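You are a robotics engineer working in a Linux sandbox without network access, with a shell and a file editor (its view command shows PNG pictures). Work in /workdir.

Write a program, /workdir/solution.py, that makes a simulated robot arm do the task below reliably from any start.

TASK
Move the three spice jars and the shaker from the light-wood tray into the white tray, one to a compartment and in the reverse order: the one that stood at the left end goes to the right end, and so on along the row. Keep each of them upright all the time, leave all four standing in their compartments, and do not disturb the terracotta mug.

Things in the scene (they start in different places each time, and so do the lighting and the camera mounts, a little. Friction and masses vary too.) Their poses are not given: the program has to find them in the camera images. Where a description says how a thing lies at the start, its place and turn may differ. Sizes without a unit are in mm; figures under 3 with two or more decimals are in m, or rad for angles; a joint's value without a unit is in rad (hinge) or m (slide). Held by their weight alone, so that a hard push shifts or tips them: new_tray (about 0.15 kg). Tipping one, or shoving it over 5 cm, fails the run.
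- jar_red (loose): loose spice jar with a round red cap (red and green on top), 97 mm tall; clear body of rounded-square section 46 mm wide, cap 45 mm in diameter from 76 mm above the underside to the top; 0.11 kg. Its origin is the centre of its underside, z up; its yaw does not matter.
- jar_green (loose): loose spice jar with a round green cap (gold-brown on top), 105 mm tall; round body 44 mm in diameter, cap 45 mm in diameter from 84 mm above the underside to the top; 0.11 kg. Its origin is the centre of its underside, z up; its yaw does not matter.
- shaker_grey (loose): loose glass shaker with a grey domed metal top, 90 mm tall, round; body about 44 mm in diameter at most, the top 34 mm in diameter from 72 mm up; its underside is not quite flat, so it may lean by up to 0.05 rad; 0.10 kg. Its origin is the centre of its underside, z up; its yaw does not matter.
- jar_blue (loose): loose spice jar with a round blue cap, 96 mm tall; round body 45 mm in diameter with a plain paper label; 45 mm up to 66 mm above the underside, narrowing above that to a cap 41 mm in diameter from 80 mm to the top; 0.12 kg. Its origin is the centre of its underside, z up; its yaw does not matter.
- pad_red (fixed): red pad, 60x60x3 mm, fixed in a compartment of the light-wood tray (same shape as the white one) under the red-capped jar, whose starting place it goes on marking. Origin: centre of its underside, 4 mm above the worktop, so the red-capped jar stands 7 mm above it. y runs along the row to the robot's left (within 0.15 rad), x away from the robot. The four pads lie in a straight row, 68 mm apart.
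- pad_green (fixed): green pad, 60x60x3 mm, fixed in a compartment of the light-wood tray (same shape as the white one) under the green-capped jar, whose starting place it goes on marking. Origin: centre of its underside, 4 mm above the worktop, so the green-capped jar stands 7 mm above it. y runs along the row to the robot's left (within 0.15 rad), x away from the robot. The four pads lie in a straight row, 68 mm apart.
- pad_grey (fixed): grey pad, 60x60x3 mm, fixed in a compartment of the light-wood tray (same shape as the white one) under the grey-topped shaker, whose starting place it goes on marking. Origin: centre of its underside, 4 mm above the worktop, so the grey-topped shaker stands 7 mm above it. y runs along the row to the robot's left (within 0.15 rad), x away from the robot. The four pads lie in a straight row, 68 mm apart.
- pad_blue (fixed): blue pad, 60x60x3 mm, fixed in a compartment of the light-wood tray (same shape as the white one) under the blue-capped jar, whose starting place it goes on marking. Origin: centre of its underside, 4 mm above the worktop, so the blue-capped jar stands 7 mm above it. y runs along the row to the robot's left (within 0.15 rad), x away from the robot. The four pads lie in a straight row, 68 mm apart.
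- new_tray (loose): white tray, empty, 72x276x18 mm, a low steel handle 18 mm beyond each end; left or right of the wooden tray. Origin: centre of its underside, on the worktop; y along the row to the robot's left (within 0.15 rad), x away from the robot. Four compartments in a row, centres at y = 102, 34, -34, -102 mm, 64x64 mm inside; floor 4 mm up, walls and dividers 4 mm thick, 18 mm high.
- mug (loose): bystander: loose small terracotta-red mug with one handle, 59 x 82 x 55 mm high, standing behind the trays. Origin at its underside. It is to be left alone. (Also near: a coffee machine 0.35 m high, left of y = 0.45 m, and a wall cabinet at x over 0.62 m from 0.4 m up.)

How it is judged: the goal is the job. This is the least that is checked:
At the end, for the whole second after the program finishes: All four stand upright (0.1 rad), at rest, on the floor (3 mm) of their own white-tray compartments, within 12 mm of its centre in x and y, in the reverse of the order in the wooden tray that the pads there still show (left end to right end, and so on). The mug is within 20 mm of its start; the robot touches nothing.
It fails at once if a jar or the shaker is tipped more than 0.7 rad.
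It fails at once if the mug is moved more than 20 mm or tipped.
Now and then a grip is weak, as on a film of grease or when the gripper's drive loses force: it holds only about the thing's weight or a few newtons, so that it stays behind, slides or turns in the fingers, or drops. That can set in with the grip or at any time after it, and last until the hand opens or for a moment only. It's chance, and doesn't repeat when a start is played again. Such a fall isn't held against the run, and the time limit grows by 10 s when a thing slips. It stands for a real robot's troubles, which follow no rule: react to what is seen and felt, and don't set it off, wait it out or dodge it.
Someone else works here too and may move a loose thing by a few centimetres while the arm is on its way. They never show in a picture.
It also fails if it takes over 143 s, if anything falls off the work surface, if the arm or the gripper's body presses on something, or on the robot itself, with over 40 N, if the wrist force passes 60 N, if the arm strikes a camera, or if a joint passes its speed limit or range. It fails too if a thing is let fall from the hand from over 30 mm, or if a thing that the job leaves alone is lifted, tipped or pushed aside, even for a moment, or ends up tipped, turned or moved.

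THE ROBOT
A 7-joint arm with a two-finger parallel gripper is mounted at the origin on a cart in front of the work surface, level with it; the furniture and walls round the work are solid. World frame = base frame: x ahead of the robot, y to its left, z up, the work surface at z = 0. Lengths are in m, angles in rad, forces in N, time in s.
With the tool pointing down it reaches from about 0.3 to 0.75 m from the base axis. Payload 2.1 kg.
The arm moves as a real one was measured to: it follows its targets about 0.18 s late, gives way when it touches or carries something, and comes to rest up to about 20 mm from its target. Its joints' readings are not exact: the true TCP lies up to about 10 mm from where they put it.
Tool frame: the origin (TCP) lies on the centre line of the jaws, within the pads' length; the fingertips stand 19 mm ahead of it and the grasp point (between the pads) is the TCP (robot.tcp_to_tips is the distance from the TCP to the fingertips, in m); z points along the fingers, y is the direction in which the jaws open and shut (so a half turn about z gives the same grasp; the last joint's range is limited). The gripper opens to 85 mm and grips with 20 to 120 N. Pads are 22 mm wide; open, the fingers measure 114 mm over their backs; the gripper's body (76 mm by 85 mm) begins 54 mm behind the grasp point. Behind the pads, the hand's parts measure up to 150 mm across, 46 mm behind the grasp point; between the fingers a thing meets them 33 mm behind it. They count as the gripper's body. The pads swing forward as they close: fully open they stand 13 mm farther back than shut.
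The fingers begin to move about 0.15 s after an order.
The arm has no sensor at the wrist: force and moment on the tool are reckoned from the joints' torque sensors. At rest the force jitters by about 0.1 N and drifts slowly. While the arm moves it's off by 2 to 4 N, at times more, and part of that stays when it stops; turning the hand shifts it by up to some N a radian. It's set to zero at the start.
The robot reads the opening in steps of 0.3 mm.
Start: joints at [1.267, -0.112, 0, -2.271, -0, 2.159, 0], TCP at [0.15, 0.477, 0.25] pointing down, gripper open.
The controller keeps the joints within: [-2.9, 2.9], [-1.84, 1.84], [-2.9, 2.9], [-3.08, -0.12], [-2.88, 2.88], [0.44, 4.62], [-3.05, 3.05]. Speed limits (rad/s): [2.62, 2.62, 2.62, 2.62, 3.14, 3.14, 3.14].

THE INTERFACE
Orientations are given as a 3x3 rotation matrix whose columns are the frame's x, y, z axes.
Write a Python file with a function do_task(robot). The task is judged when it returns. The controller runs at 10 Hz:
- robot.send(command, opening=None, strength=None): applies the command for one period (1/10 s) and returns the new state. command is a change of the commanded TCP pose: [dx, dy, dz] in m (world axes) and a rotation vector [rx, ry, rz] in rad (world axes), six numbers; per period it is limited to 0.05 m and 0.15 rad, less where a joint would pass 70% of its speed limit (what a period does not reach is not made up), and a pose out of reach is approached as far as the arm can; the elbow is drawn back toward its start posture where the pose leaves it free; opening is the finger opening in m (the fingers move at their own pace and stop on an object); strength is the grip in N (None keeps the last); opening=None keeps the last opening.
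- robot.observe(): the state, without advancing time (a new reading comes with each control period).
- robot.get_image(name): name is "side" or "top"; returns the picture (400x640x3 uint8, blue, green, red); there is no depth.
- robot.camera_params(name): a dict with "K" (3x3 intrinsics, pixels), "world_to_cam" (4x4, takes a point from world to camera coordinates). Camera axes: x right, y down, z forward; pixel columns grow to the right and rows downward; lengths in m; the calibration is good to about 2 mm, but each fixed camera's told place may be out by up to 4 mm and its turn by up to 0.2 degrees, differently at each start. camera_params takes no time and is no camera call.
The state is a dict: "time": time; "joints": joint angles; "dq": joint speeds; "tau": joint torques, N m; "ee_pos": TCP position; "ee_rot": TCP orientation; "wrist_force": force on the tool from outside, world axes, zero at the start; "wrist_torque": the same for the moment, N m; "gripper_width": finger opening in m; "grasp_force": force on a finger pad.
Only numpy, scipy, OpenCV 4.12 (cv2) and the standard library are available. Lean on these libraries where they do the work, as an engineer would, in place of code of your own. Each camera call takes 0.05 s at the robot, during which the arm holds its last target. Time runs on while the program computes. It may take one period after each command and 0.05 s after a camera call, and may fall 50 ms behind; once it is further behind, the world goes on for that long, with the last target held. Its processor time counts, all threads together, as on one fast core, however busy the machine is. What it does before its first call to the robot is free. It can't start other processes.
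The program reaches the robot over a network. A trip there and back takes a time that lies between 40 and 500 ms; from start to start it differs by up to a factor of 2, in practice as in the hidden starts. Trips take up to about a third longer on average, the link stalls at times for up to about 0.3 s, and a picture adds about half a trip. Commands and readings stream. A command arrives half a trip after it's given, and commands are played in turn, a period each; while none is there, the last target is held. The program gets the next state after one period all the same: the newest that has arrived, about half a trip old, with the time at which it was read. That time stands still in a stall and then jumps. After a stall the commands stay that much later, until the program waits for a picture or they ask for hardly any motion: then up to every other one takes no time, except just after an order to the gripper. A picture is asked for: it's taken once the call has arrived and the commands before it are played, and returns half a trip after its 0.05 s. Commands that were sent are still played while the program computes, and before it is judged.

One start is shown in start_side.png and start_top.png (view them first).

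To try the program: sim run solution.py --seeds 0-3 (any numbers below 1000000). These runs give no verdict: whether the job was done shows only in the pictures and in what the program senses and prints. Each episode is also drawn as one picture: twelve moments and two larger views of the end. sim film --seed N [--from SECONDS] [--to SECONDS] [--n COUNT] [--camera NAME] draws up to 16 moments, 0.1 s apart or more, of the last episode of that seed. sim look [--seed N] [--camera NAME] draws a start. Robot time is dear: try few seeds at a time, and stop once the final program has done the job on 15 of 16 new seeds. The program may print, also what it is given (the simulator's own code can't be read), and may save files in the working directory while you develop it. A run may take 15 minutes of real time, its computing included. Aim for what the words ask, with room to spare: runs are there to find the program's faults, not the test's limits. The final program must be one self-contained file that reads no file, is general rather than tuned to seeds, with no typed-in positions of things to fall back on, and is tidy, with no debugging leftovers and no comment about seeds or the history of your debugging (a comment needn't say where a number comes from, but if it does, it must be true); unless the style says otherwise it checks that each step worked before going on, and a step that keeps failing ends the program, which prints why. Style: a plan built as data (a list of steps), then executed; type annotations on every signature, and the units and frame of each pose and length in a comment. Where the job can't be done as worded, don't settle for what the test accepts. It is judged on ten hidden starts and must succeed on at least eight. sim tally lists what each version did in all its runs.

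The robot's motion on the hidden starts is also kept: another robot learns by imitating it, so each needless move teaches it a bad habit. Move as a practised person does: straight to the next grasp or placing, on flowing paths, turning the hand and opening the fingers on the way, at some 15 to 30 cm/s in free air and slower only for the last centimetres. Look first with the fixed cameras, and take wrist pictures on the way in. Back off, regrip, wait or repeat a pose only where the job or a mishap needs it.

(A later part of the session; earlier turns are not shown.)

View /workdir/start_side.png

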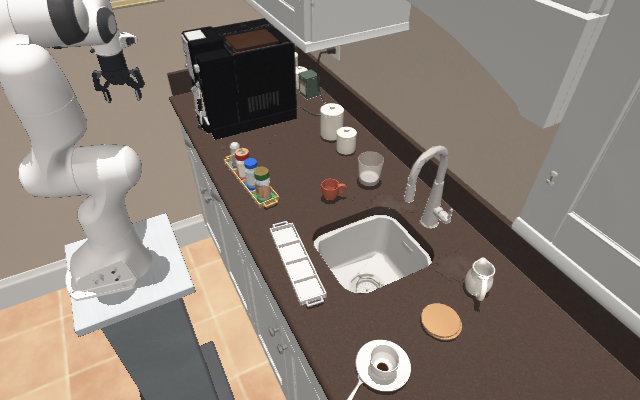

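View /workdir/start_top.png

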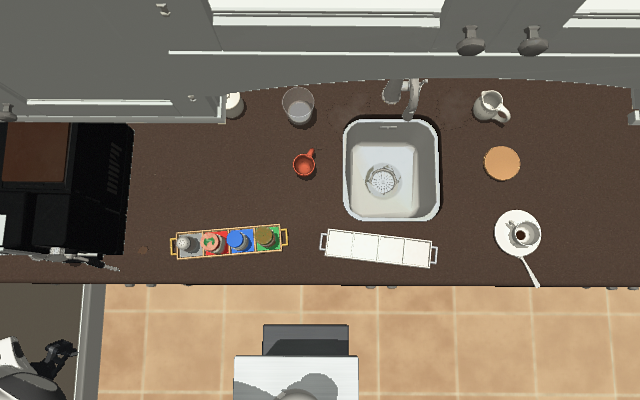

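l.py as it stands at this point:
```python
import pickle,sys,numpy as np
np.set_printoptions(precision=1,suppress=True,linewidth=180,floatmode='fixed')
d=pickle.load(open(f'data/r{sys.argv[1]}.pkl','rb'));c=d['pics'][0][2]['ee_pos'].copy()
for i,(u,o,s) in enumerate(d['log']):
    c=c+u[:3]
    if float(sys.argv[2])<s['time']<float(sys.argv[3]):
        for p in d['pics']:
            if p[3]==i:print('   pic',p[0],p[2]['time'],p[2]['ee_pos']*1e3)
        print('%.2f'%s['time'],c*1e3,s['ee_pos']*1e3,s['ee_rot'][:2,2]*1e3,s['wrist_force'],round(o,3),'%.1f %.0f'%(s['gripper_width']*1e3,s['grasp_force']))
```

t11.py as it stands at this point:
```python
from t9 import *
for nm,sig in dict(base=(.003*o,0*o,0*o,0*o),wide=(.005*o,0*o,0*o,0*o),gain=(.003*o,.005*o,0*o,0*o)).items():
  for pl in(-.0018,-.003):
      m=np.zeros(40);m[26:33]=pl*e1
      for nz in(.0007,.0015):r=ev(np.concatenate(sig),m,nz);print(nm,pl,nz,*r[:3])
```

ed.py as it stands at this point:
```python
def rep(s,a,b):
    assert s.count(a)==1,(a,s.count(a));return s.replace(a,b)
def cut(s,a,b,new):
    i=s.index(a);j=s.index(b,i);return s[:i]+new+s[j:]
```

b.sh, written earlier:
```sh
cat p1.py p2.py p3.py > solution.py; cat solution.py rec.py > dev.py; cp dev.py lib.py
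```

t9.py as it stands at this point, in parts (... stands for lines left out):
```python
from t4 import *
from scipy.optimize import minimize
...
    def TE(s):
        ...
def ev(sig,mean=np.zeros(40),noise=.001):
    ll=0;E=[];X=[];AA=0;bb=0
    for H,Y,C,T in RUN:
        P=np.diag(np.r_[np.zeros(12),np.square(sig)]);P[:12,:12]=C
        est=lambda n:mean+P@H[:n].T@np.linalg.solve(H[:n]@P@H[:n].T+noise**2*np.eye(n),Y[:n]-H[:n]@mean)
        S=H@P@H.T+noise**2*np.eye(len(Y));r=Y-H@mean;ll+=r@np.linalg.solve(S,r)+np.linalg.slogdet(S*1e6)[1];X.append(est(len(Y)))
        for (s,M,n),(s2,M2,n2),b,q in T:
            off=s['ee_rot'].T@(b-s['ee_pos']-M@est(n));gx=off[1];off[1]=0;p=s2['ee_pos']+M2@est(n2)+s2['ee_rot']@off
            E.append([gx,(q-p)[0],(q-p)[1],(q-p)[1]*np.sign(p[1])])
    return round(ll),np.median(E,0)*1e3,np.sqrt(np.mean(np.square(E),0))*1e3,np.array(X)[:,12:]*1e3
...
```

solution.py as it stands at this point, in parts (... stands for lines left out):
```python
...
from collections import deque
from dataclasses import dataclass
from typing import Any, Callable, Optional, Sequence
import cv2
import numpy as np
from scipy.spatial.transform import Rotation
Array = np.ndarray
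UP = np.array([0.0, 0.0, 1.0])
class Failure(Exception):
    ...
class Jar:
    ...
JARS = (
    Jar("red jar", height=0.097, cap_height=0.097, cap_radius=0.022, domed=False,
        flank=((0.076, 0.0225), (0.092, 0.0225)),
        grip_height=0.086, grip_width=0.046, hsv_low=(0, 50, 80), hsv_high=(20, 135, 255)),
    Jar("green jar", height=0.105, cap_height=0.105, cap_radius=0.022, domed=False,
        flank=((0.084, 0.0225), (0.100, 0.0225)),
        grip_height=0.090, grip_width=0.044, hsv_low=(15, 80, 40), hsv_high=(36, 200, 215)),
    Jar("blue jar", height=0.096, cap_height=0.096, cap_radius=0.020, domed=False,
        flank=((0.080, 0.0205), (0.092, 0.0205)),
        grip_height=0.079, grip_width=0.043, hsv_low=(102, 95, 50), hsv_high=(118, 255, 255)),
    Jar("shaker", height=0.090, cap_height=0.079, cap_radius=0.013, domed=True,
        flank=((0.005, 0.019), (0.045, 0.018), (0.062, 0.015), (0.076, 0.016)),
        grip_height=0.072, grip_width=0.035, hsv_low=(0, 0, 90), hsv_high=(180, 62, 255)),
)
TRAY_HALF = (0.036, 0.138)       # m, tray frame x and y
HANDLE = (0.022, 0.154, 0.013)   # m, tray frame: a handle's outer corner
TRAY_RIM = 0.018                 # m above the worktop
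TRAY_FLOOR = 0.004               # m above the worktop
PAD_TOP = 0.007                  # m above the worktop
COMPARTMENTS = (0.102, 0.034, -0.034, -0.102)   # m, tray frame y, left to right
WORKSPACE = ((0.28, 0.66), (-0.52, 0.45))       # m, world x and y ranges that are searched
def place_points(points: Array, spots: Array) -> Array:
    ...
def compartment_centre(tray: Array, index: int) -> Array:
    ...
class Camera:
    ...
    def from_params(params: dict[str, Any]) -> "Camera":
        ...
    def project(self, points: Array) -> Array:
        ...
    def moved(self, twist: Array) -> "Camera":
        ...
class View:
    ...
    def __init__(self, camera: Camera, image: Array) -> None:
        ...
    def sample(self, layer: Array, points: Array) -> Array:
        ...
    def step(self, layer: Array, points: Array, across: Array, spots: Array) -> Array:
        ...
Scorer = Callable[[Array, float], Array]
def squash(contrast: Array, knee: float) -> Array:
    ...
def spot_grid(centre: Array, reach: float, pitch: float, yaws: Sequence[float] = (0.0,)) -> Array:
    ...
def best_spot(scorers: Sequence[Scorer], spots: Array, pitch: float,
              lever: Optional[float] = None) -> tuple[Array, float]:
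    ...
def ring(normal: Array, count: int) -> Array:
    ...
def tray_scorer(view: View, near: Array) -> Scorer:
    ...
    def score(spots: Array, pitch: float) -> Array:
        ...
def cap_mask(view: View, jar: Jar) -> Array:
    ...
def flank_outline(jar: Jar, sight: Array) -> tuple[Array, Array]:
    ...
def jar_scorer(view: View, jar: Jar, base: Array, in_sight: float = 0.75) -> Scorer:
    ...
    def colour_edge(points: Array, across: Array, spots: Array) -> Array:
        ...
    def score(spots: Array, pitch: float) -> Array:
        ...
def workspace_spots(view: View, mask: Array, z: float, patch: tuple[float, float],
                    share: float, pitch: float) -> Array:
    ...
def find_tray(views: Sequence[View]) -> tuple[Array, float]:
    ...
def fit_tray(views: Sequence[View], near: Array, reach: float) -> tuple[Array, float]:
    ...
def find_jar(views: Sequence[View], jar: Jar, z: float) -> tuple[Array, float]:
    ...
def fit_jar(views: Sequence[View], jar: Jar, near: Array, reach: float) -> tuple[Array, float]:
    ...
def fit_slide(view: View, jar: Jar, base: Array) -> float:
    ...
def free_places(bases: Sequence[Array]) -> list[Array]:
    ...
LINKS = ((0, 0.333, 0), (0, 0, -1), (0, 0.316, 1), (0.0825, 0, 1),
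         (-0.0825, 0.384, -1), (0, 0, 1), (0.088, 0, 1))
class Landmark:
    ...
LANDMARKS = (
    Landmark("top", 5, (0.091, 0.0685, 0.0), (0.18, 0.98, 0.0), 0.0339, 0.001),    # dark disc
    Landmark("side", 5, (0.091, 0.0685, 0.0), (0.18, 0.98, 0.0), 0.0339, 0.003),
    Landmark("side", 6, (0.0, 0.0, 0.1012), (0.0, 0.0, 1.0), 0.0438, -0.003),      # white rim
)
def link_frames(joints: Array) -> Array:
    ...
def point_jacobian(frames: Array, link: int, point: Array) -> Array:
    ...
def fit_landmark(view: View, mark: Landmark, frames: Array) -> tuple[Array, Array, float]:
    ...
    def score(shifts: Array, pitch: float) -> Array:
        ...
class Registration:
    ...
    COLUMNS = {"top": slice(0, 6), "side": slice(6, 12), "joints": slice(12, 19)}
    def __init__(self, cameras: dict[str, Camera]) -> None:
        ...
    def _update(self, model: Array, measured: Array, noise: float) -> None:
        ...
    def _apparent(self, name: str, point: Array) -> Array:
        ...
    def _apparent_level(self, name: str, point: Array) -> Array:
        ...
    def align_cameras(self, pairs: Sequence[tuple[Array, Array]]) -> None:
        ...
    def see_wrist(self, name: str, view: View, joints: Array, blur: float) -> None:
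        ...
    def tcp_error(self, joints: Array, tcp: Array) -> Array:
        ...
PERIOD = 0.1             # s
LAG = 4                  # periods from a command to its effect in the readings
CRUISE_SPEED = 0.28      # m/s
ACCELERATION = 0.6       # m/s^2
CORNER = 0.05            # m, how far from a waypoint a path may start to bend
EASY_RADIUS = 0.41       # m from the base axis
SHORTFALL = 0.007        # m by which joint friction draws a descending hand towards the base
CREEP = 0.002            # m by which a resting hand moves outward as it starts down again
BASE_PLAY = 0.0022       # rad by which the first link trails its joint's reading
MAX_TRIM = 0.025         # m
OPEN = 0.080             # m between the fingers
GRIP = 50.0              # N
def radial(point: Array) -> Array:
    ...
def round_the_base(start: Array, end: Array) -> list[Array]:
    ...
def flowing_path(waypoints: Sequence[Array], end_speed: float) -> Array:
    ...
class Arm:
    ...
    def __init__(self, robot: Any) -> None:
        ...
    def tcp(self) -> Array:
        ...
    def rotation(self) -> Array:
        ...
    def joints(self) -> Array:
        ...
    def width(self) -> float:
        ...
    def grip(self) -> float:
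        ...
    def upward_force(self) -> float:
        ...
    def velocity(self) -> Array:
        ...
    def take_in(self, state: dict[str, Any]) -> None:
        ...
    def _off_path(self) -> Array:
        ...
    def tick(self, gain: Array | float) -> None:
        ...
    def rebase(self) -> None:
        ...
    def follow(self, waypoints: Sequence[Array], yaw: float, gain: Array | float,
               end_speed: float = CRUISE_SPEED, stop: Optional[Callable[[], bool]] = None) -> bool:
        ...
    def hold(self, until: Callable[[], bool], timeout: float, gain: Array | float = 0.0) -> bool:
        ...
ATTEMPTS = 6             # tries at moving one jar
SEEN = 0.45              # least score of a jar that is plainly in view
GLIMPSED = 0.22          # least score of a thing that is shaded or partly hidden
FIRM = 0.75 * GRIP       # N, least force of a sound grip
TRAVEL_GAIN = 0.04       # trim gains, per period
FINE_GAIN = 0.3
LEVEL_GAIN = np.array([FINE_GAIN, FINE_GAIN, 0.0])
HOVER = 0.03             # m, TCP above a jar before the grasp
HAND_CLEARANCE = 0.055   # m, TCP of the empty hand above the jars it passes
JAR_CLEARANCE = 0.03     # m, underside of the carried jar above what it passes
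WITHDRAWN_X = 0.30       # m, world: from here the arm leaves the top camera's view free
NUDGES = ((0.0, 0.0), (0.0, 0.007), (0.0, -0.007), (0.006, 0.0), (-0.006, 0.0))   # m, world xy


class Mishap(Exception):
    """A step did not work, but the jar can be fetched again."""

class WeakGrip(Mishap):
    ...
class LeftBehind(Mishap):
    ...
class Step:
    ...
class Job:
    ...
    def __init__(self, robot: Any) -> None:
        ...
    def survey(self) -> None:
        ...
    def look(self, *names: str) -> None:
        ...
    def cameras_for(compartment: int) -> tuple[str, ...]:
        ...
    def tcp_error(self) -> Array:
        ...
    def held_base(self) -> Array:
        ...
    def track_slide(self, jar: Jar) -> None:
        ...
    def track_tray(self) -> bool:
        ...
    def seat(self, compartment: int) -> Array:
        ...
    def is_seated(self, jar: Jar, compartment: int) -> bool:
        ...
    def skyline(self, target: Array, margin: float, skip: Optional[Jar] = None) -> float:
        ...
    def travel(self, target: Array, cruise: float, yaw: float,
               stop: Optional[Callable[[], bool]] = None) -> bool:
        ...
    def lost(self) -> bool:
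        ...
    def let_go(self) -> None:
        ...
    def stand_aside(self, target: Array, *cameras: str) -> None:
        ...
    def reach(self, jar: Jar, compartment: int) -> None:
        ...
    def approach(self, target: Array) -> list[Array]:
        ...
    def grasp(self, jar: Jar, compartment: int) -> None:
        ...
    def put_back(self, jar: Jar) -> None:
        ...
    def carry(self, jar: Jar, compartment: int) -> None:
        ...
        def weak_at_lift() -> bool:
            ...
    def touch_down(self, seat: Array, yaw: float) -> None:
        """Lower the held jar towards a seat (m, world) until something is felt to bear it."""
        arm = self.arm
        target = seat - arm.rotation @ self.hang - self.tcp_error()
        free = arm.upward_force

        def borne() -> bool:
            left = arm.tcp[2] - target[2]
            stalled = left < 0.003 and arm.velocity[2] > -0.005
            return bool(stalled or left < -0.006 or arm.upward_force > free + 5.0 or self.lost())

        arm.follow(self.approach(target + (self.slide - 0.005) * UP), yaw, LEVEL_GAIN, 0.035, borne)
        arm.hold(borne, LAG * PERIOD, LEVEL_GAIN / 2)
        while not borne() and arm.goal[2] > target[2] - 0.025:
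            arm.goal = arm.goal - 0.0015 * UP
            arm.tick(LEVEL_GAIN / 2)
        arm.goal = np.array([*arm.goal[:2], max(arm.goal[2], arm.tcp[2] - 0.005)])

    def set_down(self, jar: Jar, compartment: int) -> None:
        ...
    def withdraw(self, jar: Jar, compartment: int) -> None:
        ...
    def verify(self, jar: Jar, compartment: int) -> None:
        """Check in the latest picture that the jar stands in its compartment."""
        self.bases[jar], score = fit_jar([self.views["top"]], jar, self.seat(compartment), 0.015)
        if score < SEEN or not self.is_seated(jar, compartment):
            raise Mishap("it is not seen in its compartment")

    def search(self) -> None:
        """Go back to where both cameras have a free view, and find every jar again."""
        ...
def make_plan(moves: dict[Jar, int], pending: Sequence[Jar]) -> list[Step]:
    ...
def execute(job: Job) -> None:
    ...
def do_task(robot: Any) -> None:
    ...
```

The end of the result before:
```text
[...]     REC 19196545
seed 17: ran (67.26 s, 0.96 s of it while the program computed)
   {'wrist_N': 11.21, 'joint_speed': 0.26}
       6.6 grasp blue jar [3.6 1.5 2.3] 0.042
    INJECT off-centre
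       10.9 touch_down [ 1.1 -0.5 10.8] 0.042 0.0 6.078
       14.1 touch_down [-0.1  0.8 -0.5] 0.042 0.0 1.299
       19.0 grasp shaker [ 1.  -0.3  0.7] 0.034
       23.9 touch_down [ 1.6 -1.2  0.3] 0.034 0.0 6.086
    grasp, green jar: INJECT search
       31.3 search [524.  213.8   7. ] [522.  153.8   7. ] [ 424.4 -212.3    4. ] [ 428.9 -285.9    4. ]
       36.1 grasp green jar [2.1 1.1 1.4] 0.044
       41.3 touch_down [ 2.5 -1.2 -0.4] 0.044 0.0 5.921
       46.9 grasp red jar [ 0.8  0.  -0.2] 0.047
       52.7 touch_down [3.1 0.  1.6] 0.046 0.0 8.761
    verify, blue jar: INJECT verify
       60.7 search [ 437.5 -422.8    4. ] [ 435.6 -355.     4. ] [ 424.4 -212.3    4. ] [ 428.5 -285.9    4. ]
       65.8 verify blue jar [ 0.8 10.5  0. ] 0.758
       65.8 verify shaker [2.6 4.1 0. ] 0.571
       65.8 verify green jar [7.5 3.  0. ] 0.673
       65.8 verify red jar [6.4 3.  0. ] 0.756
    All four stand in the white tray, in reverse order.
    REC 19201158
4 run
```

```bash
cd /workdir; cp data/i19201158.pkl data/rx.pkl; python3 l.py x 39 42.6; python3 l.py x 50.6 53.6; rm data/rx.pkl; python3 - <<'E'
import pickle,cv2,numpy as np
o=[]
for f in('i19201158','r18875172'):
    d=pickle.load(open(f'data/{f}.pkl','rb'));o.append(cv2.resize(d['pics'][-1][1][205:275,345:485],None,fx=10,fy=10,interpolation=cv2.INTER_CUBIC))
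cv2.imwrite('t.png',np.vstack(o))
E
```

View /workdir/t.png

```text
39.09 [ 438.9 -364.2  153.8] [ 426.4 -332.3  218.0] [-2.5 -1.8] [0.6 0.3 0.6] 0.0 43.8 52
39.17 [ 439.3 -364.2  145.2] [ 425.2 -343.9  211.7] [-6.0  1.4] [ 0.6 -0.2  1.5] 0.0 43.8 52
39.28 [ 439.7 -364.2  142.3] [ 426.0 -355.6  195.3] [-9.5  1.6] [ 0.6 -1.4  0.7] 0.0 43.8 52
39.38 [ 439.7 -364.2  142.3] [ 427.9 -358.9  177.9] [-13.8   0.5] [0.0 0.8 0.9] 0.0 43.8 52
39.42 [ 439.7 -364.2  142.3] [ 429.4 -359.4  168.2] [-17.2  -0.0] [0.7 0.1 1.0] 0.0 43.8 52
39.49 [ 439.7 -364.2  142.3] [ 431.2 -359.3  156.4] [-21.9  -0.6] [0.7 1.4 1.0] 0.0 43.8 52
   pic side 39.9583 [ 434.4 -358.9  134.7]
40.12 [ 440.1 -364.6  139.8] [ 434.5 -359.2  134.8] [-25.6   5.1] [0.1 1.2 0.3] 0.0 43.8 52
40.23 [ 440.1 -364.6  132.3] [ 434.6 -359.1  134.8] [-25.4   5.2] [0.1 1.1 0.2] 0.0 43.8 52
40.30 [ 440.0 -364.7  120.5] [ 434.8 -358.9  134.8] [-25.4   5.3] [0.1 0.9 0.1] 0.0 43.8 52
40.42 [ 440.0 -364.8  111.5] [ 435.2 -358.6  134.6] [-24.1   6.0] [-0.3  0.2  0.7] 0.0 43.8 52
40.53 [ 440.0 -365.1  107.2] [ 435.9 -358.7  134.2] [-21.3   6.3] [-0.4 -0.0  1.0] 0.0 43.8 52
40.62 [ 439.9 -365.3  104.0] [ 436.8 -359.5  131.2] [-18.7   4.8] [-1.1  0.5  1.7] 0.0 43.8 52
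40.70 [ 439.5 -365.3  100.8] [ 437.2 -360.3  125.8] [-18.3   3.1] [0.0 0.6 1.5] 0.0 43.8 52
40.77 [ 439.2 -365.0   97.6] [ 437.1 -360.8  118.7] [-19.7   2.0] [-0.9  1.3  2.0] 0.0 43.8 52
40.88 [ 438.9 -364.8   94.9] [ 436.8 -361.2  109.6] [-23.1   2.0] [ 1.2  0.4 -0.7] 0.0 43.8 52
41.02 [ 438.7 -364.5   93.3] [ 436.7 -361.3  101.2] [-25.3   3.1] [-0.9  1.0 -0.6] 0.0 43.8 52
41.12 [ 438.6 -364.4   93.3] [ 436.9 -361.4   98.3] [-24.6   4.0] [-0.6  0.8 -0.1] 0.0 43.8 52
41.19 [ 438.5 -364.3   93.3] [ 437.1 -361.4   96.8] [-23.4   4.7] [0.3 1.1 0.3] 0.0 43.8 52
41.33 [ 438.3 -364.1   93.3] [ 437.3 -361.3   94.7] [-21.1   6.0] [-2.0  2.0  5.9] 0.0 43.8 52
41.39 [ 438.3 -364.1   93.3] [ 437.7 -361.5   94.8] [-18.8   5.8] [-1.7  1.5  3.4] 0.08 43.8 52
41.53 [ 438.3 -364.1   93.3] [ 438.2 -361.8   94.7] [-15.7   6.7] [-1.9  1.4  6.9] 0.08 43.8 52
41.64 [ 438.3 -364.1   93.3] [ 438.4 -361.9   94.7] [-13.6   7.6] [-2.4  1.0  6.6] 0.08 43.8 52
41.69 [ 438.3 -364.1   93.3] [ 438.4 -362.0   94.7] [-12.8   8.1] [-2.2  1.2  6.3] 0.08 43.8 52
41.79 [ 438.3 -364.1   93.3] [ 438.4 -361.4   94.1] [-12.0  10.4] [-0.5  0.7  1.7] 0.08 55.9 0
41.89 [ 437.5 -363.5   96.2] [ 438.6 -360.4   93.7] [-11.5  12.8] [-0.6  0.6  0.7] 0.08 70.4 0
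42.02 [ 435.3 -361.8  105.1] [ 439.0 -359.8   93.4] [-10.2  14.9] [-0.3  1.5  1.1] 0.08 80.0 0
42.13 [ 432.5 -359.6  119.9] [ 439.0 -359.6   93.3] [-9.8 15.9] [-0.6  1.4  1.2] 0.08 80.0 0
42.22 [ 432.5 -358.7  139.2] [ 438.9 -359.7   93.2] [-9.9 16.1] [-0.5  1.3  1.4] 0.08 80.0 0
42.33 [ 433.6 -351.4  153.7] [ 438.7 -360.2   93.6] [-10.0  15.1] [-0.2  1.0  0.9] 0.08 80.0 0
42.43 [ 435.9 -336.5  163.0] [ 439.6 -361.5   98.0] [-5.7  9.8] [-0.4  0.6 -0.4] 0.08 80.0 0
42.53 [ 439.4 -313.8  166.6] [ 439.8 -361.7  108.8] [-2.4  7.5] [-0.2 -0.6  0.2] 0.08 80.0 0
50.62 [ 442.7 -433.0  136.9] [ 429.0 -418.4  208.2] [-5.2 -6.2] [ 0.2 -0.4  1.6] 0.0 46.2 51
50.71 [ 442.7 -433.0  136.9] [ 429.3 -424.6  194.2] [-12.2  -1.8] [ 0.2 -0.7  1.2] 0.0 46.2 51
50.81 [ 442.7 -433.0  136.9] [ 431.3 -427.2  173.4] [-18.4  -0.4] [ 0.8 -0.1  0.8] 0.0 46.2 51
50.92 [ 442.7 -433.0  136.9] [ 434.4 -427.4  152.1] [-25.1  -0.0] [ 0.7  0.5 -0.9] 0.0 46.2 51
   pic side 51.4 [ 438.3 -427.2  129.1]
51.58 [ 442.7 -433.3  134.3] [ 438.5 -427.5  129.2] [-21.9   8.8] [-0.3  1.8 -0.6] 0.0 46.2 51
51.67 [ 441.6 -433.0  127.0] [ 438.7 -427.4  129.2] [-21.8   9.0] [-0.4  1.9 -0.8] 0.0 46.2 51
51.77 [ 440.3 -432.7  115.2] [ 438.9 -427.1  129.1] [-21.5   9.3] [-0.8  1.6 -1.0] 0.0 46.2 51
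51.83 [ 439.8 -432.8  106.2] [ 439.1 -426.9  129.0] [-20.8   9.8] [-0.7  1.6 -0.6] 0.0 46.2 51
51.96 [ 439.8 -433.0  101.8] [ 439.8 -427.0  128.6] [-17.3  11.0] [-0.5  1.0  0.1] 0.0 46.2 51
52.07 [ 439.5 -433.3   98.6] [ 440.1 -427.7  125.9] [-14.5  10.7] [-1.0  0.1  1.5] 0.0 46.2 51
52.17 [ 439.2 -433.2   95.4] [ 439.7 -428.2  118.8] [-13.0   9.8] [ 0.3  0.1 -0.1] 0.0 46.2 51
52.27 [ 438.7 -433.0   92.2] [ 438.8 -428.3  109.5] [-14.4  10.3] [0.5 1.7 0.2] 0.0 46.2 51
52.33 [ 438.4 -432.8   89.6] [ 438.5 -428.2  104.6] [-15.4  11.0] [-0.4  0.5  1.0] 0.0 46.2 51
52.45 [ 438.2 -432.7   88.0] [ 438.5 -428.2   97.1] [-15.9  12.6] [0.0 0.1 0.4] 0.0 46.2 51
52.51 [ 438.0 -432.7   88.0] [ 438.6 -428.2   94.9] [-15.4  13.4] [-0.2  0.6  0.8] 0.0 46.2 51
52.67 [ 437.8 -432.6   88.0] [ 438.7 -428.1   91.2] [-12.8  15.4] [-1.3  1.7  8.8] 0.0 46.2 52
52.77 [ 437.5 -432.3   89.5] [ 438.7 -428.3   91.2] [-11.5  15.9] [-0.9  1.3  8.0] 0.08 46.2 51
52.84 [ 437.5 -432.3   89.5] [ 438.6 -428.4   91.2] [-11.1  16.3] [-0.7  1.6  8.1] 0.08 46.2 51
52.98 [ 437.5 -432.3   89.5] [ 438.6 -428.5   91.2] [-10.6  16.7] [-0.4  0.6  7.7] 0.08 46.2 51
53.08 [ 437.5 -432.3   89.5] [ 438.5 -428.6   91.2] [-10.4  16.8] [-0.3 -0.1  2.9] 0.08 46.9 35
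53.15 [ 437.5 -432.3   89.5] [ 438.3 -428.5   90.5] [-9.8 16.9] [1.0 0.2 2.2] 0.08 56.9 0
53.27 [ 436.8 -431.7   92.1] [ 438.2 -428.3   89.6] [-8.6 16.8] [ 0.7 -0.1  2.8] 0.08 73.5 0
53.36 [ 435.0 -430.0  100.1] [ 438.2 -428.2   89.4] [-8.2 16.9] [ 0.7 -0.6  2.4] 0.08 80.0 0
53.47 [ 432.6 -427.7  113.5] [ 438.2 -428.2   89.3] [-7.9 17.1] [ 0.6 -0.0  2.3] 0.08 80.0 0
53.56 [ 432.4 -427.7  132.2] [ 438.2 -428.2   89.1] [-7.9 17.2] [0.4 0.2 2.5] 0.08 80.0 0
```

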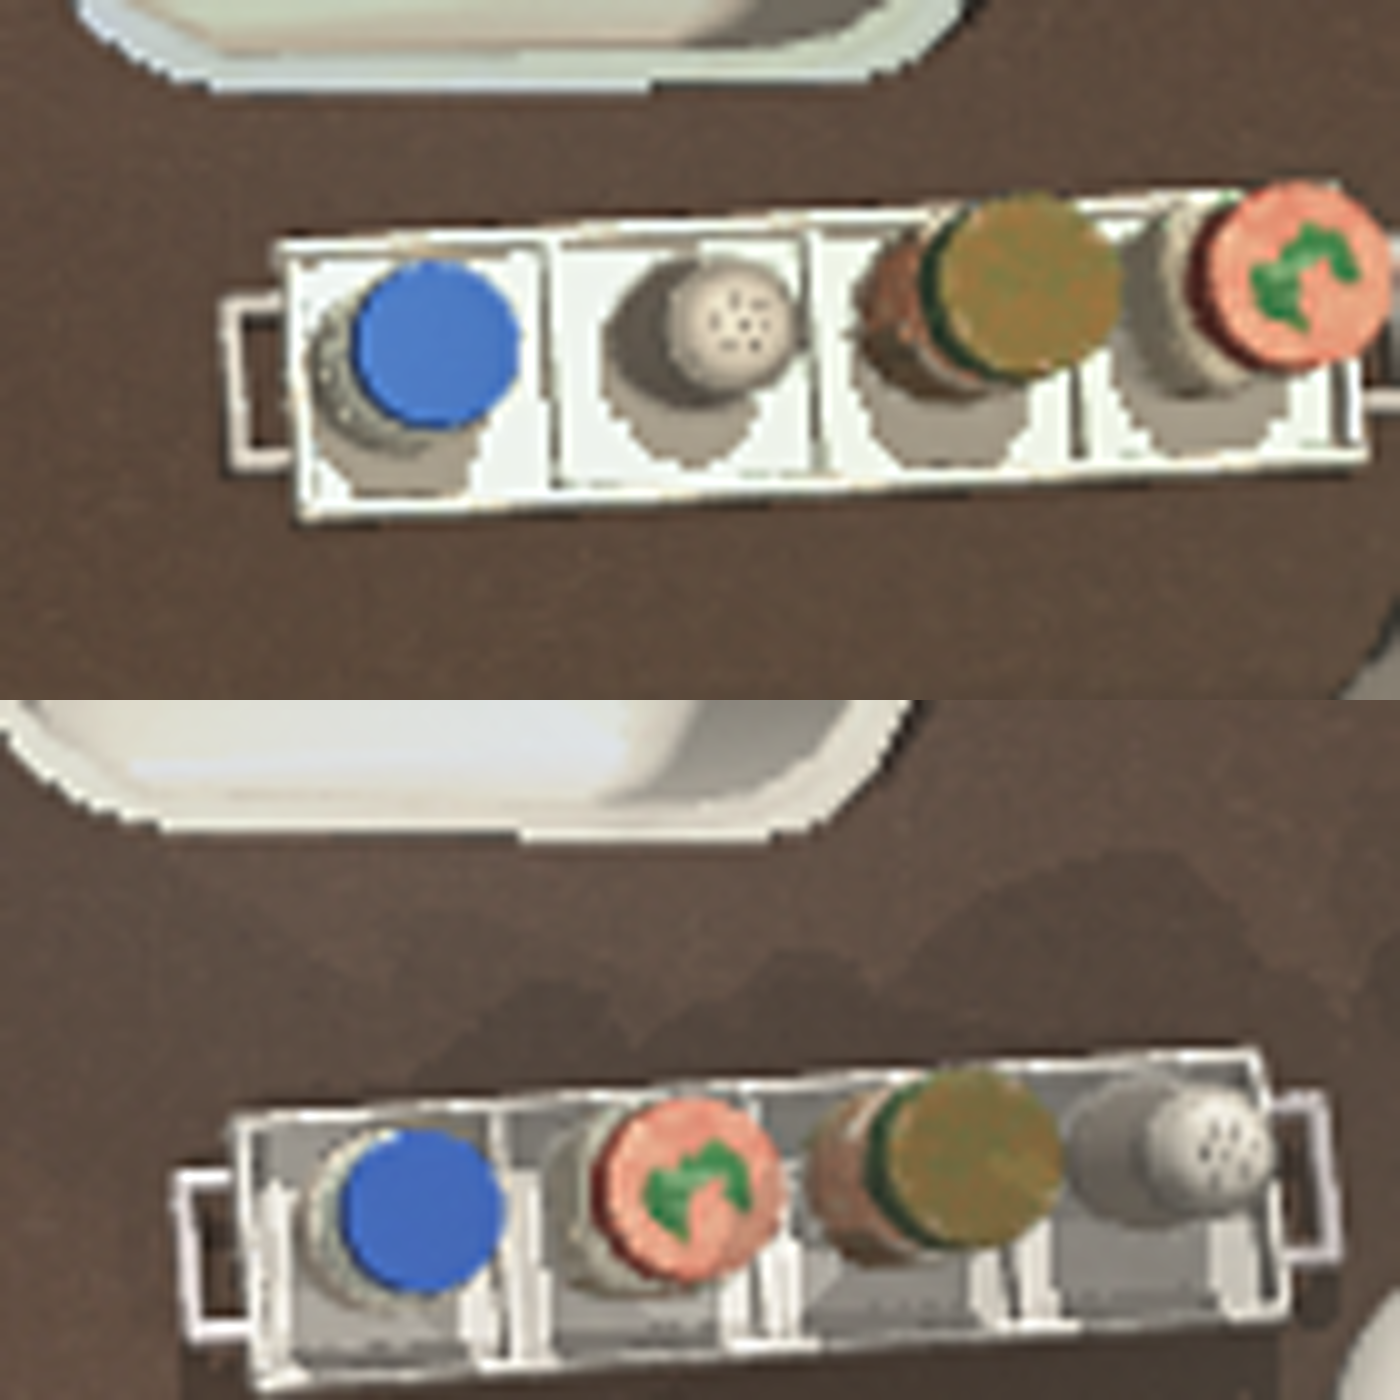

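```bash
cd /workdir; sed -i 's/(q-p)\[1\]\*np.sign(p\[1\])\])/(q-p)[1]*np.sign(p[1]),p[1]])/; s/np.array(X)\[:,12:\]\*1e3$/np.array(E)*1e3/' t9.py; cat > t11.py <<'E'
from t9 import *
e3=np.eye(7)[2]
for nm,sig in dict(base=(.003*o,0*o,0*o,0*o),gain=(.003*o,.005*o,0*o,0*o),g13=(.003*o,.007*(e1+e3),0*o,0*o)).items():
  for pl,g in((-.0022,0),(-.0022,-.005),(-.001,-.005),(-.001,-.009)):
      m=np.zeros(40);m[26:33]=pl*e1;m[19:26]=g*(e1+e3)
      r=ev(np.concatenate(sig),m,.0008);E=r[3];print(nm,pl,g,r[0],r[2][1:3],*[E[(E[:,4]>a)&(E[:,4]<b)][:,1:3].mean(0) for a,b in((-500,-290),(-290,0),(0,200),(200,400))])
E
python3 t11.py
```

```text
base -0.0022 0 913 [1.7 1.8] [0.7 1.4] [0.1 1.4] [-1.1  0.2] [-2.5 -1.3]
base -0.0022 -0.005 922 [1.5 1.7] [ 0.2 -0.1] [-0.1  0.6] [-0.6  0.9] [-2.3 -0.1]
base -0.001 -0.005 849 [1.6 1.6] [0.3 0.7] [0.  1.1] [-0.7  0.2] [-2.3 -0.6]
base -0.001 -0.009 937 [1.5 1.6] [-0.1 -0.5] [-0.1  0.4] [-0.4  0.7] [-2.2  0.4]
gain -0.0022 0 916 [1.7 1.7] [0.4 0.5] [-0.   1.1] [-1. -0.] [-2.2 -1.1]
gain -0.0022 -0.005 915 [1.6 1.7] [ 0.3 -0.3] [-0.1  0.7] [-0.9  0.3] [-2.2 -0.3]
gain -0.001 -0.005 876 [1.6 1.6] [0.4 0.3] [-0.   1.1] [-0.9 -0.3] [-2.2 -0.6]
gain -0.001 -0.009 898 [1.6 1.6] [ 0.3 -0.3] [-0.   0.8] [-0.8  0. ] [-2.2  0. ]
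g13 -0.0022 0 935 [1.6 1.8] [0.3 0.6] [-0.  1.] [-0.8 -0.1] [-2.1 -1.1]
g13 -0.0022 -0.005 941 [1.5 1.7] [0.2 0.2] [-0.1  0.8] [-0.7  0.2] [-2.1 -0.4]
g13 -0.001 -0.005 903 [1.5 1.7] [0.3 0.6] [0. 1.] [-0.7 -0.4] [-2.1 -0.7]
g13 -0.001 -0.009 923 [1.5 1.7] [0.2 0.2] [-0.   0.8] [-0.7 -0.2] [-2.1 -0.2]
```

```bash
cd /workdir; python3 - <<'E'
from ed import *
s=open('p3.py').read()
s=rep(s,"WITHDRAWN_X = ","DRIFT = np.array([0.0025, 0.0, 0.0])   # m, world: the wrist gives way by this at touch-down\nWITHDRAWN_X = ")
s=rep(s,"target = seat - arm.rotation","target = seat - DRIFT - arm.rotation")
s=rep(s,'''            raise Mishap("it is not seen in its compartment")
''','''            raise Mishap("it is not seen in its compartment")
        offset = np.linalg.norm(self.bases[jar] - self.seat(compartment))
        print(f"The {jar.name} stands {offset * 1000:.0f} mm from the middle of compartment {compartment + 1}.")
''')
open('p3.py','w').write(s)
E
sh b.sh; sed -n '/^# -* motion/,$p' solution.py; awk 'length>110' solution.py; wc -l solution.py
```

```text
# -------------------------------------------------------------------- motion

PERIOD = 0.1             # s
LAG = 4                  # periods from a command to its effect in the readings
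CRUISE_SPEED = 0.28      # m/s
ACCELERATION = 0.6       # m/s^2
CORNER = 0.05            # m, how far from a waypoint a path may start to bend
EASY_RADIUS = 0.41       # m from the base axis
SHORTFALL = 0.007        # m by which joint friction draws a descending hand towards the base
CREEP = 0.002            # m by which a resting hand moves outward as it starts down again
BASE_PLAY = 0.0022       # rad by which the first link trails its joint's reading
MAX_TRIM = 0.025         # m
OPEN = 0.080             # m between the fingers
GRIP = 50.0              # N


def radial(point: Array) -> Array:
    """The level unit vector from the base axis towards a point (m, world)."""
    return np.array([*point[:2], 0.0]) / np.linalg.norm(point[:2])


def round_the_base(start: Array, end: Array) -> list[Array]:
    """A waypoint (m, world), if one is needed to keep the arm from folding up tightly."""
    way = np.linspace(start, end, 50)
    radii = np.linalg.norm(way[:, :2], axis=1)
    if radii.min() > min(EASY_RADIUS, radii[0], radii[-1]) - 0.05:
        return []
    nearest = way[radii.argmin()]
    return [nearest + (EASY_RADIUS - radii.min()) * radial(nearest)]


def flowing_path(waypoints: Sequence[Array], end_speed: float) -> Array:
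    """One position per period (m) through the waypoints, with rounded corners.

    The last 15 mm are covered at no more than end_speed (m/s).
    """
    curve = [waypoints[0]]
    t = np.linspace(0, 1, 16)[:, None]
    for before, corner, after in zip(waypoints, waypoints[1:], waypoints[2:]):
        entry, leave = (corner + leg * CORNER / max(np.linalg.norm(leg), 2 * CORNER)
                        for leg in (before - corner, after - corner))
        curve.extend((1 - t) ** 2 * entry + 2 * t * (1 - t) * corner + t ** 2 * leave)
    curve = np.array([*curve, waypoints[-1]])
    along = np.r_[0, np.cumsum(np.linalg.norm(np.diff(curve, axis=0), axis=1))]
    if along[-1] < 1e-4:
        return curve[-1:]
    s = np.linspace(0, along[-1], 8 + int(along[-1] / 0.003))
    points = np.stack([np.interp(s, along, axis) for axis in curve.T], axis=1)
    bend = np.linalg.norm(np.gradient(np.gradient(points, s, axis=0), s, axis=0), axis=1)
    limit = np.minimum(CRUISE_SPEED, np.sqrt(1.5 * ACCELERATION / (bend + 1e-9)))
    limit = np.where(s > s[-1] - 0.015, np.minimum(limit, end_speed), limit)
    limit[[0, -1]] = 0
    speed = np.sqrt(np.min(limit ** 2 + 2 * ACCELERATION * np.abs(s[:, None] - s), axis=1))
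    times = np.r_[0, np.cumsum(2 * np.diff(s) / (speed[1:] + speed[:-1]))]
    ticks = np.linspace(0, times[-1], int(np.ceil(times[-1] / PERIOD)) + 1)[1:]
    return np.stack([np.interp(ticks, times, axis) for axis in points.T], axis=1)


class Arm:
    """Leads the TCP along paths, hand pointing down, and trims away the arm's sag.

    Positions are in the world frame as the joint readings give it (m); yaw (rad)
    is the turn of the jaws from world x.
    """

    def __init__(self, robot: Any) -> None:
        self.robot = robot
        self.state = robot.observe()
        self.base_angle = float(self.state["joints"][0])         # rad, trails its reading
        self.home = self.goal = self.sent_position = self.tcp
        jaws = np.array(self.state["ee_rot"])[:, 1]
        self.yaw = self.sent_yaw = float(np.arctan2(jaws[1], jaws[0]))
        self.shortfall = 0.0                                     # m, see SHORTFALL
        self.opening = OPEN
        self.goals = deque([self.goal] * (LAG + 4), maxlen=LAG + 4)
        self.trims = deque([np.zeros(3)] * LAG, maxlen=LAG)      # m, added to the goal

    @property
    def tcp(self) -> Array:
        return np.array(self.state["ee_pos"])

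    @property
    def rotation(self) -> Array:
        return np.array(self.state["ee_rot"])

    @property
    def joints(self) -> Array:
        """Joint angles (rad), allowing for the play in the first joint."""
        return np.array([self.base_angle, *self.state["joints"][1:]])

    @property
    def width(self) -> float:
        return float(self.state["gripper_width"])

    @property
    def grip(self) -> float:
        return float(self.state["grasp_force"])

    @property
    def upward_force(self) -> float:
        return float(self.state["wrist_force"][2])

    @property
    def velocity(self) -> Array:
        return point_jacobian(link_frames(self.state["joints"]), 6, self.tcp) @ self.state["dq"]

    def take_in(self, state: dict[str, Any]) -> None:
        self.state = state
        reading = state["joints"][0]
        self.base_angle = float(np.clip(self.base_angle, reading - BASE_PLAY, reading + BASE_PLAY))

    def _off_path(self) -> Array:
        """The shortest way (m) from the TCP to the path of the last few goals."""
        goals = np.array(self.goals)
        legs = np.diff(goals, axis=0)
        share = np.sum((self.tcp - goals[:-1]) * legs, axis=1) / (np.sum(legs ** 2, axis=1) + 1e-12)
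        gaps = goals[:-1] + np.clip(share, 0, 1)[:, None] * legs - self.tcp
        return gaps[np.argmin(np.sum(gaps ** 2, axis=1))]

    def tick(self, gain: Array | float) -> None:
        """Command the goal for one period; gain is how fast the trim adapts along each axis."""
        trim = self.trims[-1] + gain * (self.trims[0] + self._off_path() - self.trims[-1])
        self.trims.append(np.clip(trim, -MAX_TRIM, MAX_TRIM))
        self.shortfall = np.clip(self.shortfall + 0.3 * (self.goals[-1] - self.goal)[2], 0, SHORTFALL)
        self.goals.append(self.goal)
        position = self.goal + self.trims[-1] + self.shortfall * radial(self.goal)
        command = np.r_[position - self.sent_position, (self.yaw - self.sent_yaw) * UP]
        self.sent_position, self.sent_yaw = position, self.yaw
        self.take_in(self.robot.send(command, self.opening, GRIP))

    def rebase(self) -> None:
        """Before a descent, move the goal over the resting TCP; the trim takes up the difference."""
        miss = (self.goal - self.tcp) * [1, 1, 0] - CREEP * radial(self.goal)
        self.goal, trim = self.goal - miss, self.trims[-1] + miss
        self.goals.extend([self.goal] * len(self.goals))
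        self.trims.extend([trim] * len(self.trims))

    def follow(self, waypoints: Sequence[Array], yaw: float, gain: Array | float,
               end_speed: float = CRUISE_SPEED, stop: Optional[Callable[[], bool]] = None) -> bool:
        """Pass through the waypoints, turning on the way. False if stop() cut it short."""
        path = flowing_path([self.goal, *waypoints], end_speed)
        turn = np.clip((yaw - self.yaw) / len(path), -0.1, 0.1)
        for point in path:
            self.goal = point
            self.yaw += turn
            self.tick(gain)
            if stop is not None and stop():
                return False
        return True

    def hold(self, until: Callable[[], bool], timeout: float, gain: Array | float = 0.0) -> bool:
        """Keep the goal until a condition is met. False if it isn't within timeout (s)."""
        for _ in range(round(timeout / PERIOD)):
            if until():
                return True
            self.tick(gain)
        return until()


# ------------------------------------------------------------------- the job

ATTEMPTS = 6             # tries at moving one jar
SEEN = 0.45              # least score of a jar that is plainly in view
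GLIMPSED = 0.22          # least score of a thing that is shaded or partly hidden
FIRM = 0.75 * GRIP       # N, least force of a sound grip
TRAVEL_GAIN = 0.04       # trim gains, per period
FINE_GAIN = 0.3
LEVEL_GAIN = np.array([FINE_GAIN, FINE_GAIN, 0.0])
HOVER = 0.03             # m, TCP above a jar before the grasp
HAND_CLEARANCE = 0.055   # m, TCP of the empty hand above the jars it passes
JAR_CLEARANCE = 0.03     # m, underside of the carried jar above what it passes
DRIFT = np.array([0.0025, 0.0, 0.0])   # m, world: the wrist gives way by this at touch-down
WITHDRAWN_X = 0.30       # m, world: from here the arm leaves the top camera's view free
NUDGES = ((0.0, 0.0), (0.0, 0.007), (0.0, -0.007), (0.006, 0.0), (-0.006, 0.0))   # m, world xy


class Mishap(Exception):
    """A step did not work, but the jar can be fetched again."""


class WeakGrip(Mishap):
    """The grip was weak; the jar stands between the open fingers."""


class LeftBehind(Mishap):
    """The fingers came away without the jar."""


@dataclass(frozen=True)
class Step:
    action: Callable[["Job", Jar, int], None]
    jar: Jar
    compartment: int     # index into COMPARTMENTS


class Job:
    """What is known of the scene, and the steps that act on it."""

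    def __init__(self, robot: Any) -> None:
        self.robot = robot
        self.arm = Arm(robot)
        self.registration = Registration(
            {name: Camera.from_params(robot.camera_params(name)) for name in ("top", "side")})
        self.views: dict[str, View] = {}     # the latest pictures
        self.tray = np.zeros(3)              # spot of the white tray
        self.bases: dict[Jar, Array] = {}    # m, world: centre of each jar's underside
        self.row_yaw = 0.0                   # rad, of the row in the wooden tray
        self.held_width = 0.0                # m, finger opening on the held jar
        self.hang = np.zeros(3)              # m, tool frame: the held jar's underside
        self.slide = 0.0                     # m that it has slid down since the grasp

    # Looking

    def survey(self) -> None:
        """Find the tray and the jars, and make the two cameras agree on them."""
        cameras = self.registration.cameras
        views = top, side = [View(cameras[name], self.robot.get_image(name)) for name in cameras]
        tray, _ = find_tray(views)
        fits = [fit_tray([view], tray, 0.016) for view in views]
        if fits[0][1] < GLIMPSED:
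            raise Failure("the white tray is not to be seen")
        ends = np.array([[0.0, y, TRAY_RIM / 2] for y in (COMPARTMENTS[0], COMPARTMENTS[-1])])
        pairs = list(zip(*place_points(ends, np.array([spot for spot, _ in fits]))))
        capped = [jar for jar in JARS if not jar.domed]
        for jar in capped:
            from_above, _ = find_jar([top], jar, PAD_TOP)
            from_side, score = fit_jar([side], jar, from_above, 0.018)
            if score > SEEN:
                pairs.append((from_above + jar.cap_height * UP, from_side + jar.cap_height * UP))
        self.registration.align_cameras(pairs)
        top.camera, side.camera = cameras.values()
        self.tray, _ = fit_tray(views, tray, 0.012)
        for jar in JARS:
            if jar.domed:
                fits = [fit_jar(views, jar, place, 0.012) for place in free_places(list(self.bases.values()))]
                self.bases[jar], score = max(fits, key=lambda fit: fit[1])
            else:
                self.bases[jar], score = find_jar(views, jar, PAD_TOP)
            if score < GLIMPSED:
                raise Failure(f"the {jar.name} is not to be seen")
        row = sorted(self.bases.values(), key=lambda base: base[1])
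        self.row_yaw = float(np.arctan2(row[0][0] - row[-1][0], row[-1][1] - row[0][1]))

    def look(self, *names: str) -> None:
        """Let the arm catch up, take pictures, and learn from them where the hand is."""
        arm = self.arm
        arm.hold(lambda: False, 0.3)
        self.views = {}
        for name in names:
            image = self.robot.get_image(name)
            arm.take_in(self.robot.observe())
            blur = 0.1 * float(np.linalg.norm(arm.velocity)) + (0.0 if self.views else 0.0005)
            self.views[name] = View(self.registration.cameras[name], image)
            self.registration.see_wrist(name, self.views[name], arm.joints, blur)

    @staticmethod
    def cameras_for(compartment: int) -> tuple[str, ...]:
        """The first transfer registers the arm at both trays; after it one picture will do."""
        return ("side", "top") if compartment == 0 else ("side",)

    def tcp_error(self) -> Array:
        """From the TCP as read to the TCP as seen (m, world)."""
        return self.registration.tcp_error(self.arm.joints, self.arm.tcp)

    def held_base(self) -> Array:
        """The held jar's underside (m, world)."""
        return self.arm.tcp + self.tcp_error() + self.arm.rotation @ self.hang - self.slide * UP

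    def track_slide(self, jar: Jar) -> None:
        self.slide = fit_slide(self.views["side"], jar, self.held_base() + self.slide * UP)

    def track_tray(self) -> bool:
        """Follow the tray and the jars in it. True if the latest pictures show it moved."""
        views = list(self.views.values())
        spot, score = fit_tray(views, self.tray, 0.003)
        far_spot, far_score = fit_tray(views, self.tray, 0.06)
        if far_score > 1.1 * score:
            spot, score = far_spot, far_score
        if score < GLIMPSED or np.linalg.norm((spot - self.tray) * [1, 1, COMPARTMENTS[0]]) < 0.0025:
            return False
        for jar in JARS:
            for index in range(len(COMPARTMENTS)):
                if self.is_seated(jar, index):
                    self.bases[jar][:2] += compartment_centre(spot, index) - self.seat(index)[:2]
                    break
        self.tray = spot
        return True

    def seat(self, compartment: int) -> Array:
        """The middle of a compartment's floor (m, world)."""
        return np.array([*compartment_centre(self.tray, compartment), TRAY_FLOOR])

    def is_seated(self, jar: Jar, compartment: int) -> bool:
        """Judged by the jar's top, which on the shaker may lean a few mm."""
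        return bool(np.abs(self.bases[jar] - self.seat(compartment))[:2].max() < (0.014 if jar.domed else 0.011))

    # Moving

    def skyline(self, target: Array, margin: float, skip: Optional[Jar] = None) -> float:
        """Height (m) of what stands within margin (m) of the way to the target (m, world)."""
        way = np.linspace((self.arm.goal + self.tcp_error())[:2], target[:2], 100)
        tops = [base[2] + jar.height for jar, base in self.bases.items()
                if jar != skip and np.linalg.norm(way - base[:2], axis=1).min() < margin]
        return max([TRAY_RIM + 0.015, *tops])

    def travel(self, target: Array, cruise: float, yaw: float,
               stop: Optional[Callable[[], bool]] = None) -> bool:
        """Swing the TCP to the target (m, world) in an arch of height cruise (m)."""
        error = self.tcp_error()
        target, cruise = target - error, cruise - error[2]
        start = self.arm.goal
        waypoints = [target]
        if np.linalg.norm((target - start)[:2]) > 0.012:
            up, over = (np.array([*end[:2], max(end[2], cruise)]) for end in (start, target))
            waypoints = [up, *round_the_base(up, over), over, target]
        return self.arm.follow(waypoints, yaw, TRAVEL_GAIN, stop=stop)

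    def lost(self) -> bool:
        """Whether the fingers have closed on past the jar."""
        return self.arm.width < self.held_width - 0.012

    def let_go(self) -> None:
        """Open the fingers and wait until they are off the jar."""
        self.arm.opening = OPEN
        if not self.arm.hold(lambda: self.arm.width > min(self.held_width + 0.002, 0.07), 2.0):
            raise Failure("the fingers do not open")

    def stand_aside(self, target: Array, *cameras: str) -> None:
        """Draw the hand up and away to the target (m, world), and look."""
        self.travel(target, self.skyline(target, np.inf) + HAND_CLEARANCE, self.arm.yaw)
        self.look(*cameras)
        self.track_tray()

    # The steps

    def reach(self, jar: Jar, compartment: int) -> None:
        """Bring the open hand over the jar and check that the jar is still there."""
        base = self.bases[jar]
        hover = base + (jar.height + HOVER) * UP
        self.travel(hover, self.skyline(hover, 0.2) + HAND_CLEARANCE, self.row_yaw)
        self.look(*self.cameras_for(compartment))
        (_, score), (near, near_score), (far, far_score) = (
            fit_jar([self.views["side"]], jar, base, reach) for reach in (0.001, 0.01, 0.05))
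        if far_score > max(1.2 * SEEN, 1.3 * near_score):
            self.bases[jar] = far
        elif near_score < GLIMPSED and not jar.domed:    # in the hand's shadow glass may not show
            raise Mishap("it is not where it was")
        elif near_score > max(0.9 * SEEN, (1.2 if jar.domed else 1.05) * score):
            self.bases[jar] = near

    def approach(self, target: Array) -> list[Array]:
        """Waypoints from rest down to a TCP target (m, world, as read), lining up first."""
        self.arm.rebase()
        if np.linalg.norm((target - self.arm.goal)[:2]) > 0.012:
            return [np.array([*target[:2], self.arm.goal[2]]), target]
        return [np.array([*target[:2], 0.6 * self.arm.goal[2] + 0.4 * target[2]]), target]

    def grasp(self, jar: Jar, compartment: int) -> None:
        """Lower the fingers round the jar's top, close them and check the grip."""
        arm = self.arm
        target = self.bases[jar] + jar.grip_height * UP - self.tcp_error()
        limit = arm.upward_force + 10.0
        if not arm.follow(self.approach(target), arm.yaw, FINE_GAIN, 0.07, lambda: arm.upward_force > limit):
            raise Mishap("the hand met something on the way down")
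        arm.hold(lambda: bool(np.all(np.abs(arm.tcp - target) < [0.003, 0.003, 0.02])), 1.0, FINE_GAIN)
        arm.opening = 0.0
        arm.hold(lambda: arm.grip > 1.0 or arm.width < 0.02, 1.5, FINE_GAIN / 2)
        firm = arm.hold(lambda: arm.grip > FIRM, 0.6)
        self.held_width = arm.width
        self.hang = arm.rotation.T @ (self.bases[jar] - arm.tcp - self.tcp_error())
        self.hang[1] = 0.0                   # the jaws have centred it
        self.slide = 0.0
        if abs(arm.width - jar.grip_width) > 0.01:
            raise Mishap(f"the fingers closed to {arm.width * 1000:.0f} mm")
        if not firm:
            self.let_go()
            raise WeakGrip("the grip does not take hold")

    def put_back(self, jar: Jar) -> None:
        """Break off a lift: stand the jar where it came from, if the fingers still have it."""
        arm = self.arm
        arm.goal = arm.goal - min(0.02, (arm.goal[2] - arm.tcp[2]) / 2) * UP
        if not arm.hold(self.lost, 0.5):
            self.touch_down(self.bases[jar], arm.yaw)
        if self.lost():
            raise LeftBehind("it slipped out of the fingers")
        self.bases[jar] = np.array([*self.held_base()[:2], self.bases[jar][2]])
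        self.let_go()
        raise WeakGrip("the grip gave way")

    def carry(self, jar: Jar, compartment: int) -> None:
        """Carry the jar over its compartment, and check on the grip and the tray."""
        arm, start = self.arm, self.arm.goal
        hover = np.array([*self.seat(compartment)[:2], TRAY_RIM + JAR_CLEARANCE + self.hang[2]])
        cruise = self.skyline(hover, 0.058, skip=jar) + JAR_CLEARANCE + self.hang[2]

        def weak_at_lift() -> bool:
            return bool(arm.grip < FIRM and np.linalg.norm((arm.goal - start)[:2]) < 0.012)

        if self.travel(hover, cruise, self.tray[2], stop=lambda: weak_at_lift() or self.lost()):
            self.look(*self.cameras_for(compartment))
        elif weak_at_lift():
            self.put_back(jar)
        if self.lost():
            near_start = np.linalg.norm((arm.tcp - start)[:2]) < 0.04
            raise (LeftBehind if near_start else Mishap)("it slipped out of the fingers")
        self.track_tray()
        self.track_slide(jar)

    def touch_down(self, seat: Array, yaw: float) -> None:
        """Lower the held jar towards a seat (m, world) until something is felt to bear it."""
        arm = self.arm
        target = seat - DRIFT - arm.rotation @ self.hang - self.tcp_error()
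        free = arm.upward_force

        def borne() -> bool:
            left = arm.tcp[2] - target[2]
            stalled = left < 0.003 and arm.velocity[2] > -0.005
            return bool(stalled or left < -0.006 or arm.upward_force > free + 5.0 or self.lost())

        arm.follow(self.approach(target + (self.slide - 0.005) * UP), yaw, LEVEL_GAIN, 0.035, borne)
        arm.hold(borne, LAG * PERIOD, LEVEL_GAIN / 2)
        while not borne() and arm.goal[2] > target[2] - 0.025:
            arm.goal = arm.goal - 0.0015 * UP
            arm.tick(LEVEL_GAIN / 2)
        arm.goal = np.array([*arm.goal[:2], max(arm.goal[2], arm.tcp[2] - 0.005)])

    def set_down(self, jar: Jar, compartment: int) -> None:
        """Stand the jar in its compartment; let go only once it is down on the floor."""
        arm = self.arm
        on_floor = (TRAY_FLOOR + TRAY_RIM) / 2
        nudges = deque(NUDGES)
        for _ in range(ATTEMPTS):
            self.touch_down(self.seat(compartment) + [*nudges[0], 0.0], self.tray[2])
            if self.lost():
                raise Mishap("it slipped out of the fingers")
            if self.held_base()[2] > on_floor:
                self.look("side")
                self.track_slide(jar)
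            if self.held_base()[2] <= on_floor:
                self.bases[jar] = np.array([*self.held_base()[:2], TRAY_FLOOR])
                self.let_go()
                return
            arm.follow([arm.goal + 0.02 * UP], arm.yaw, 0.0)
            self.look("side")
            if not self.track_tray():
                nudges.rotate(-1)
        raise Failure(f"the {jar.name} keeps landing on the tray's rim")

    def withdraw(self, jar: Jar, compartment: int) -> None:
        """Take the hand away from the last jar, so that the whole tray is in view."""
        self.stand_aside(np.array([WITHDRAWN_X, self.seat(compartment)[1] - 0.08, 0.18]), "top")

    def verify(self, jar: Jar, compartment: int) -> None:
        """Check in the latest picture that the jar stands in its compartment."""
        self.bases[jar], score = fit_jar([self.views["top"]], jar, self.seat(compartment), 0.015)
        if score < SEEN or not self.is_seated(jar, compartment):
            raise Mishap("it is not seen in its compartment")
        offset = np.linalg.norm(self.bases[jar] - self.seat(compartment))
        print(f"The {jar.name} stands {offset * 1000:.0f} mm from the middle of compartment {compartment + 1}.")

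    def search(self) -> None:
        """Go back to where both cameras have a free view, and find every jar again."""
        self.let_go()
        self.stand_aside(self.arm.home, "top", "side")
        views = list(self.views.values())
        for jar in JARS:
            base, score = fit_jar(views, jar, self.bases[jar], 0.012)
            if score < SEEN:
                base, score = find_jar(views, jar, TRAY_FLOOR)
            if score < SEEN:
                raise Failure(f"the {jar.name} is not standing anywhere in view")
            self.bases[jar] = base


def make_plan(moves: dict[Jar, int], pending: Sequence[Jar]) -> list[Step]:
    """The steps that move the pending jars to their compartments and then check all four."""
    transfer = (Job.reach, Job.grasp, Job.carry, Job.set_down)
    plan = [Step(action, jar, moves[jar]) for jar in pending for action in transfer]
    checks = [Step(Job.verify, jar, compartment) for jar, compartment in moves.items()]
    return [*plan, Step(Job.withdraw, checks[-1].jar, checks[-1].compartment), *checks]


def execute(job: Job) -> None:
    """Survey, plan, and work through the plan; after a mishap, plan what is left."""
    job.survey()
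    # Rightmost jar first, to the leftmost compartment: no jar then hides the work from the side camera.
    row = sorted(JARS, key=lambda jar: job.bases[jar][1])
    moves = {jar: compartment for compartment, jar in enumerate(row)}
    mishaps = dict.fromkeys(row, 0)
    plan = make_plan(moves, row)
    while plan:
        step = plan.pop(0)
        try:
            step.action(job, step.jar, step.compartment)
        except Mishap as mishap:
            print(f"{step.action.__name__}, {step.jar.name}: {mishap}")
            mishaps[step.jar] += 1
            if mishaps[step.jar] == ATTEMPTS:
                raise Failure(f"{ATTEMPTS} tries at the {step.jar.name} went wrong") from mishap
            if isinstance(mishap, LeftBehind):
                job.arm.opening = OPEN
            elif not isinstance(mishap, WeakGrip):
                job.search()
            plan = make_plan(moves, [jar for jar in row if not job.is_seated(jar, moves[jar])])
            if isinstance(mishap, WeakGrip):
                plan.pop(0)                  # the hand is at the jar already


def do_task(robot: Any) -> None:
    cv2.setNumThreads(1)
    try:
        execute(Job(robot))
    except Failure as failure:
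        print(f"Stopped: {failure}.")
    else:
        print("All four stand in the white tray, in reverse order.")
        return bool(np.abs(self.bases[jar] - self.seat(compartment))[:2].max() < (0.014 if jar.domed else 0.011))
        print(f"The {jar.name} stands {offset * 1000:.0f} mm from the middle of compartment {compartment + 1}.")
938 solution.py
```

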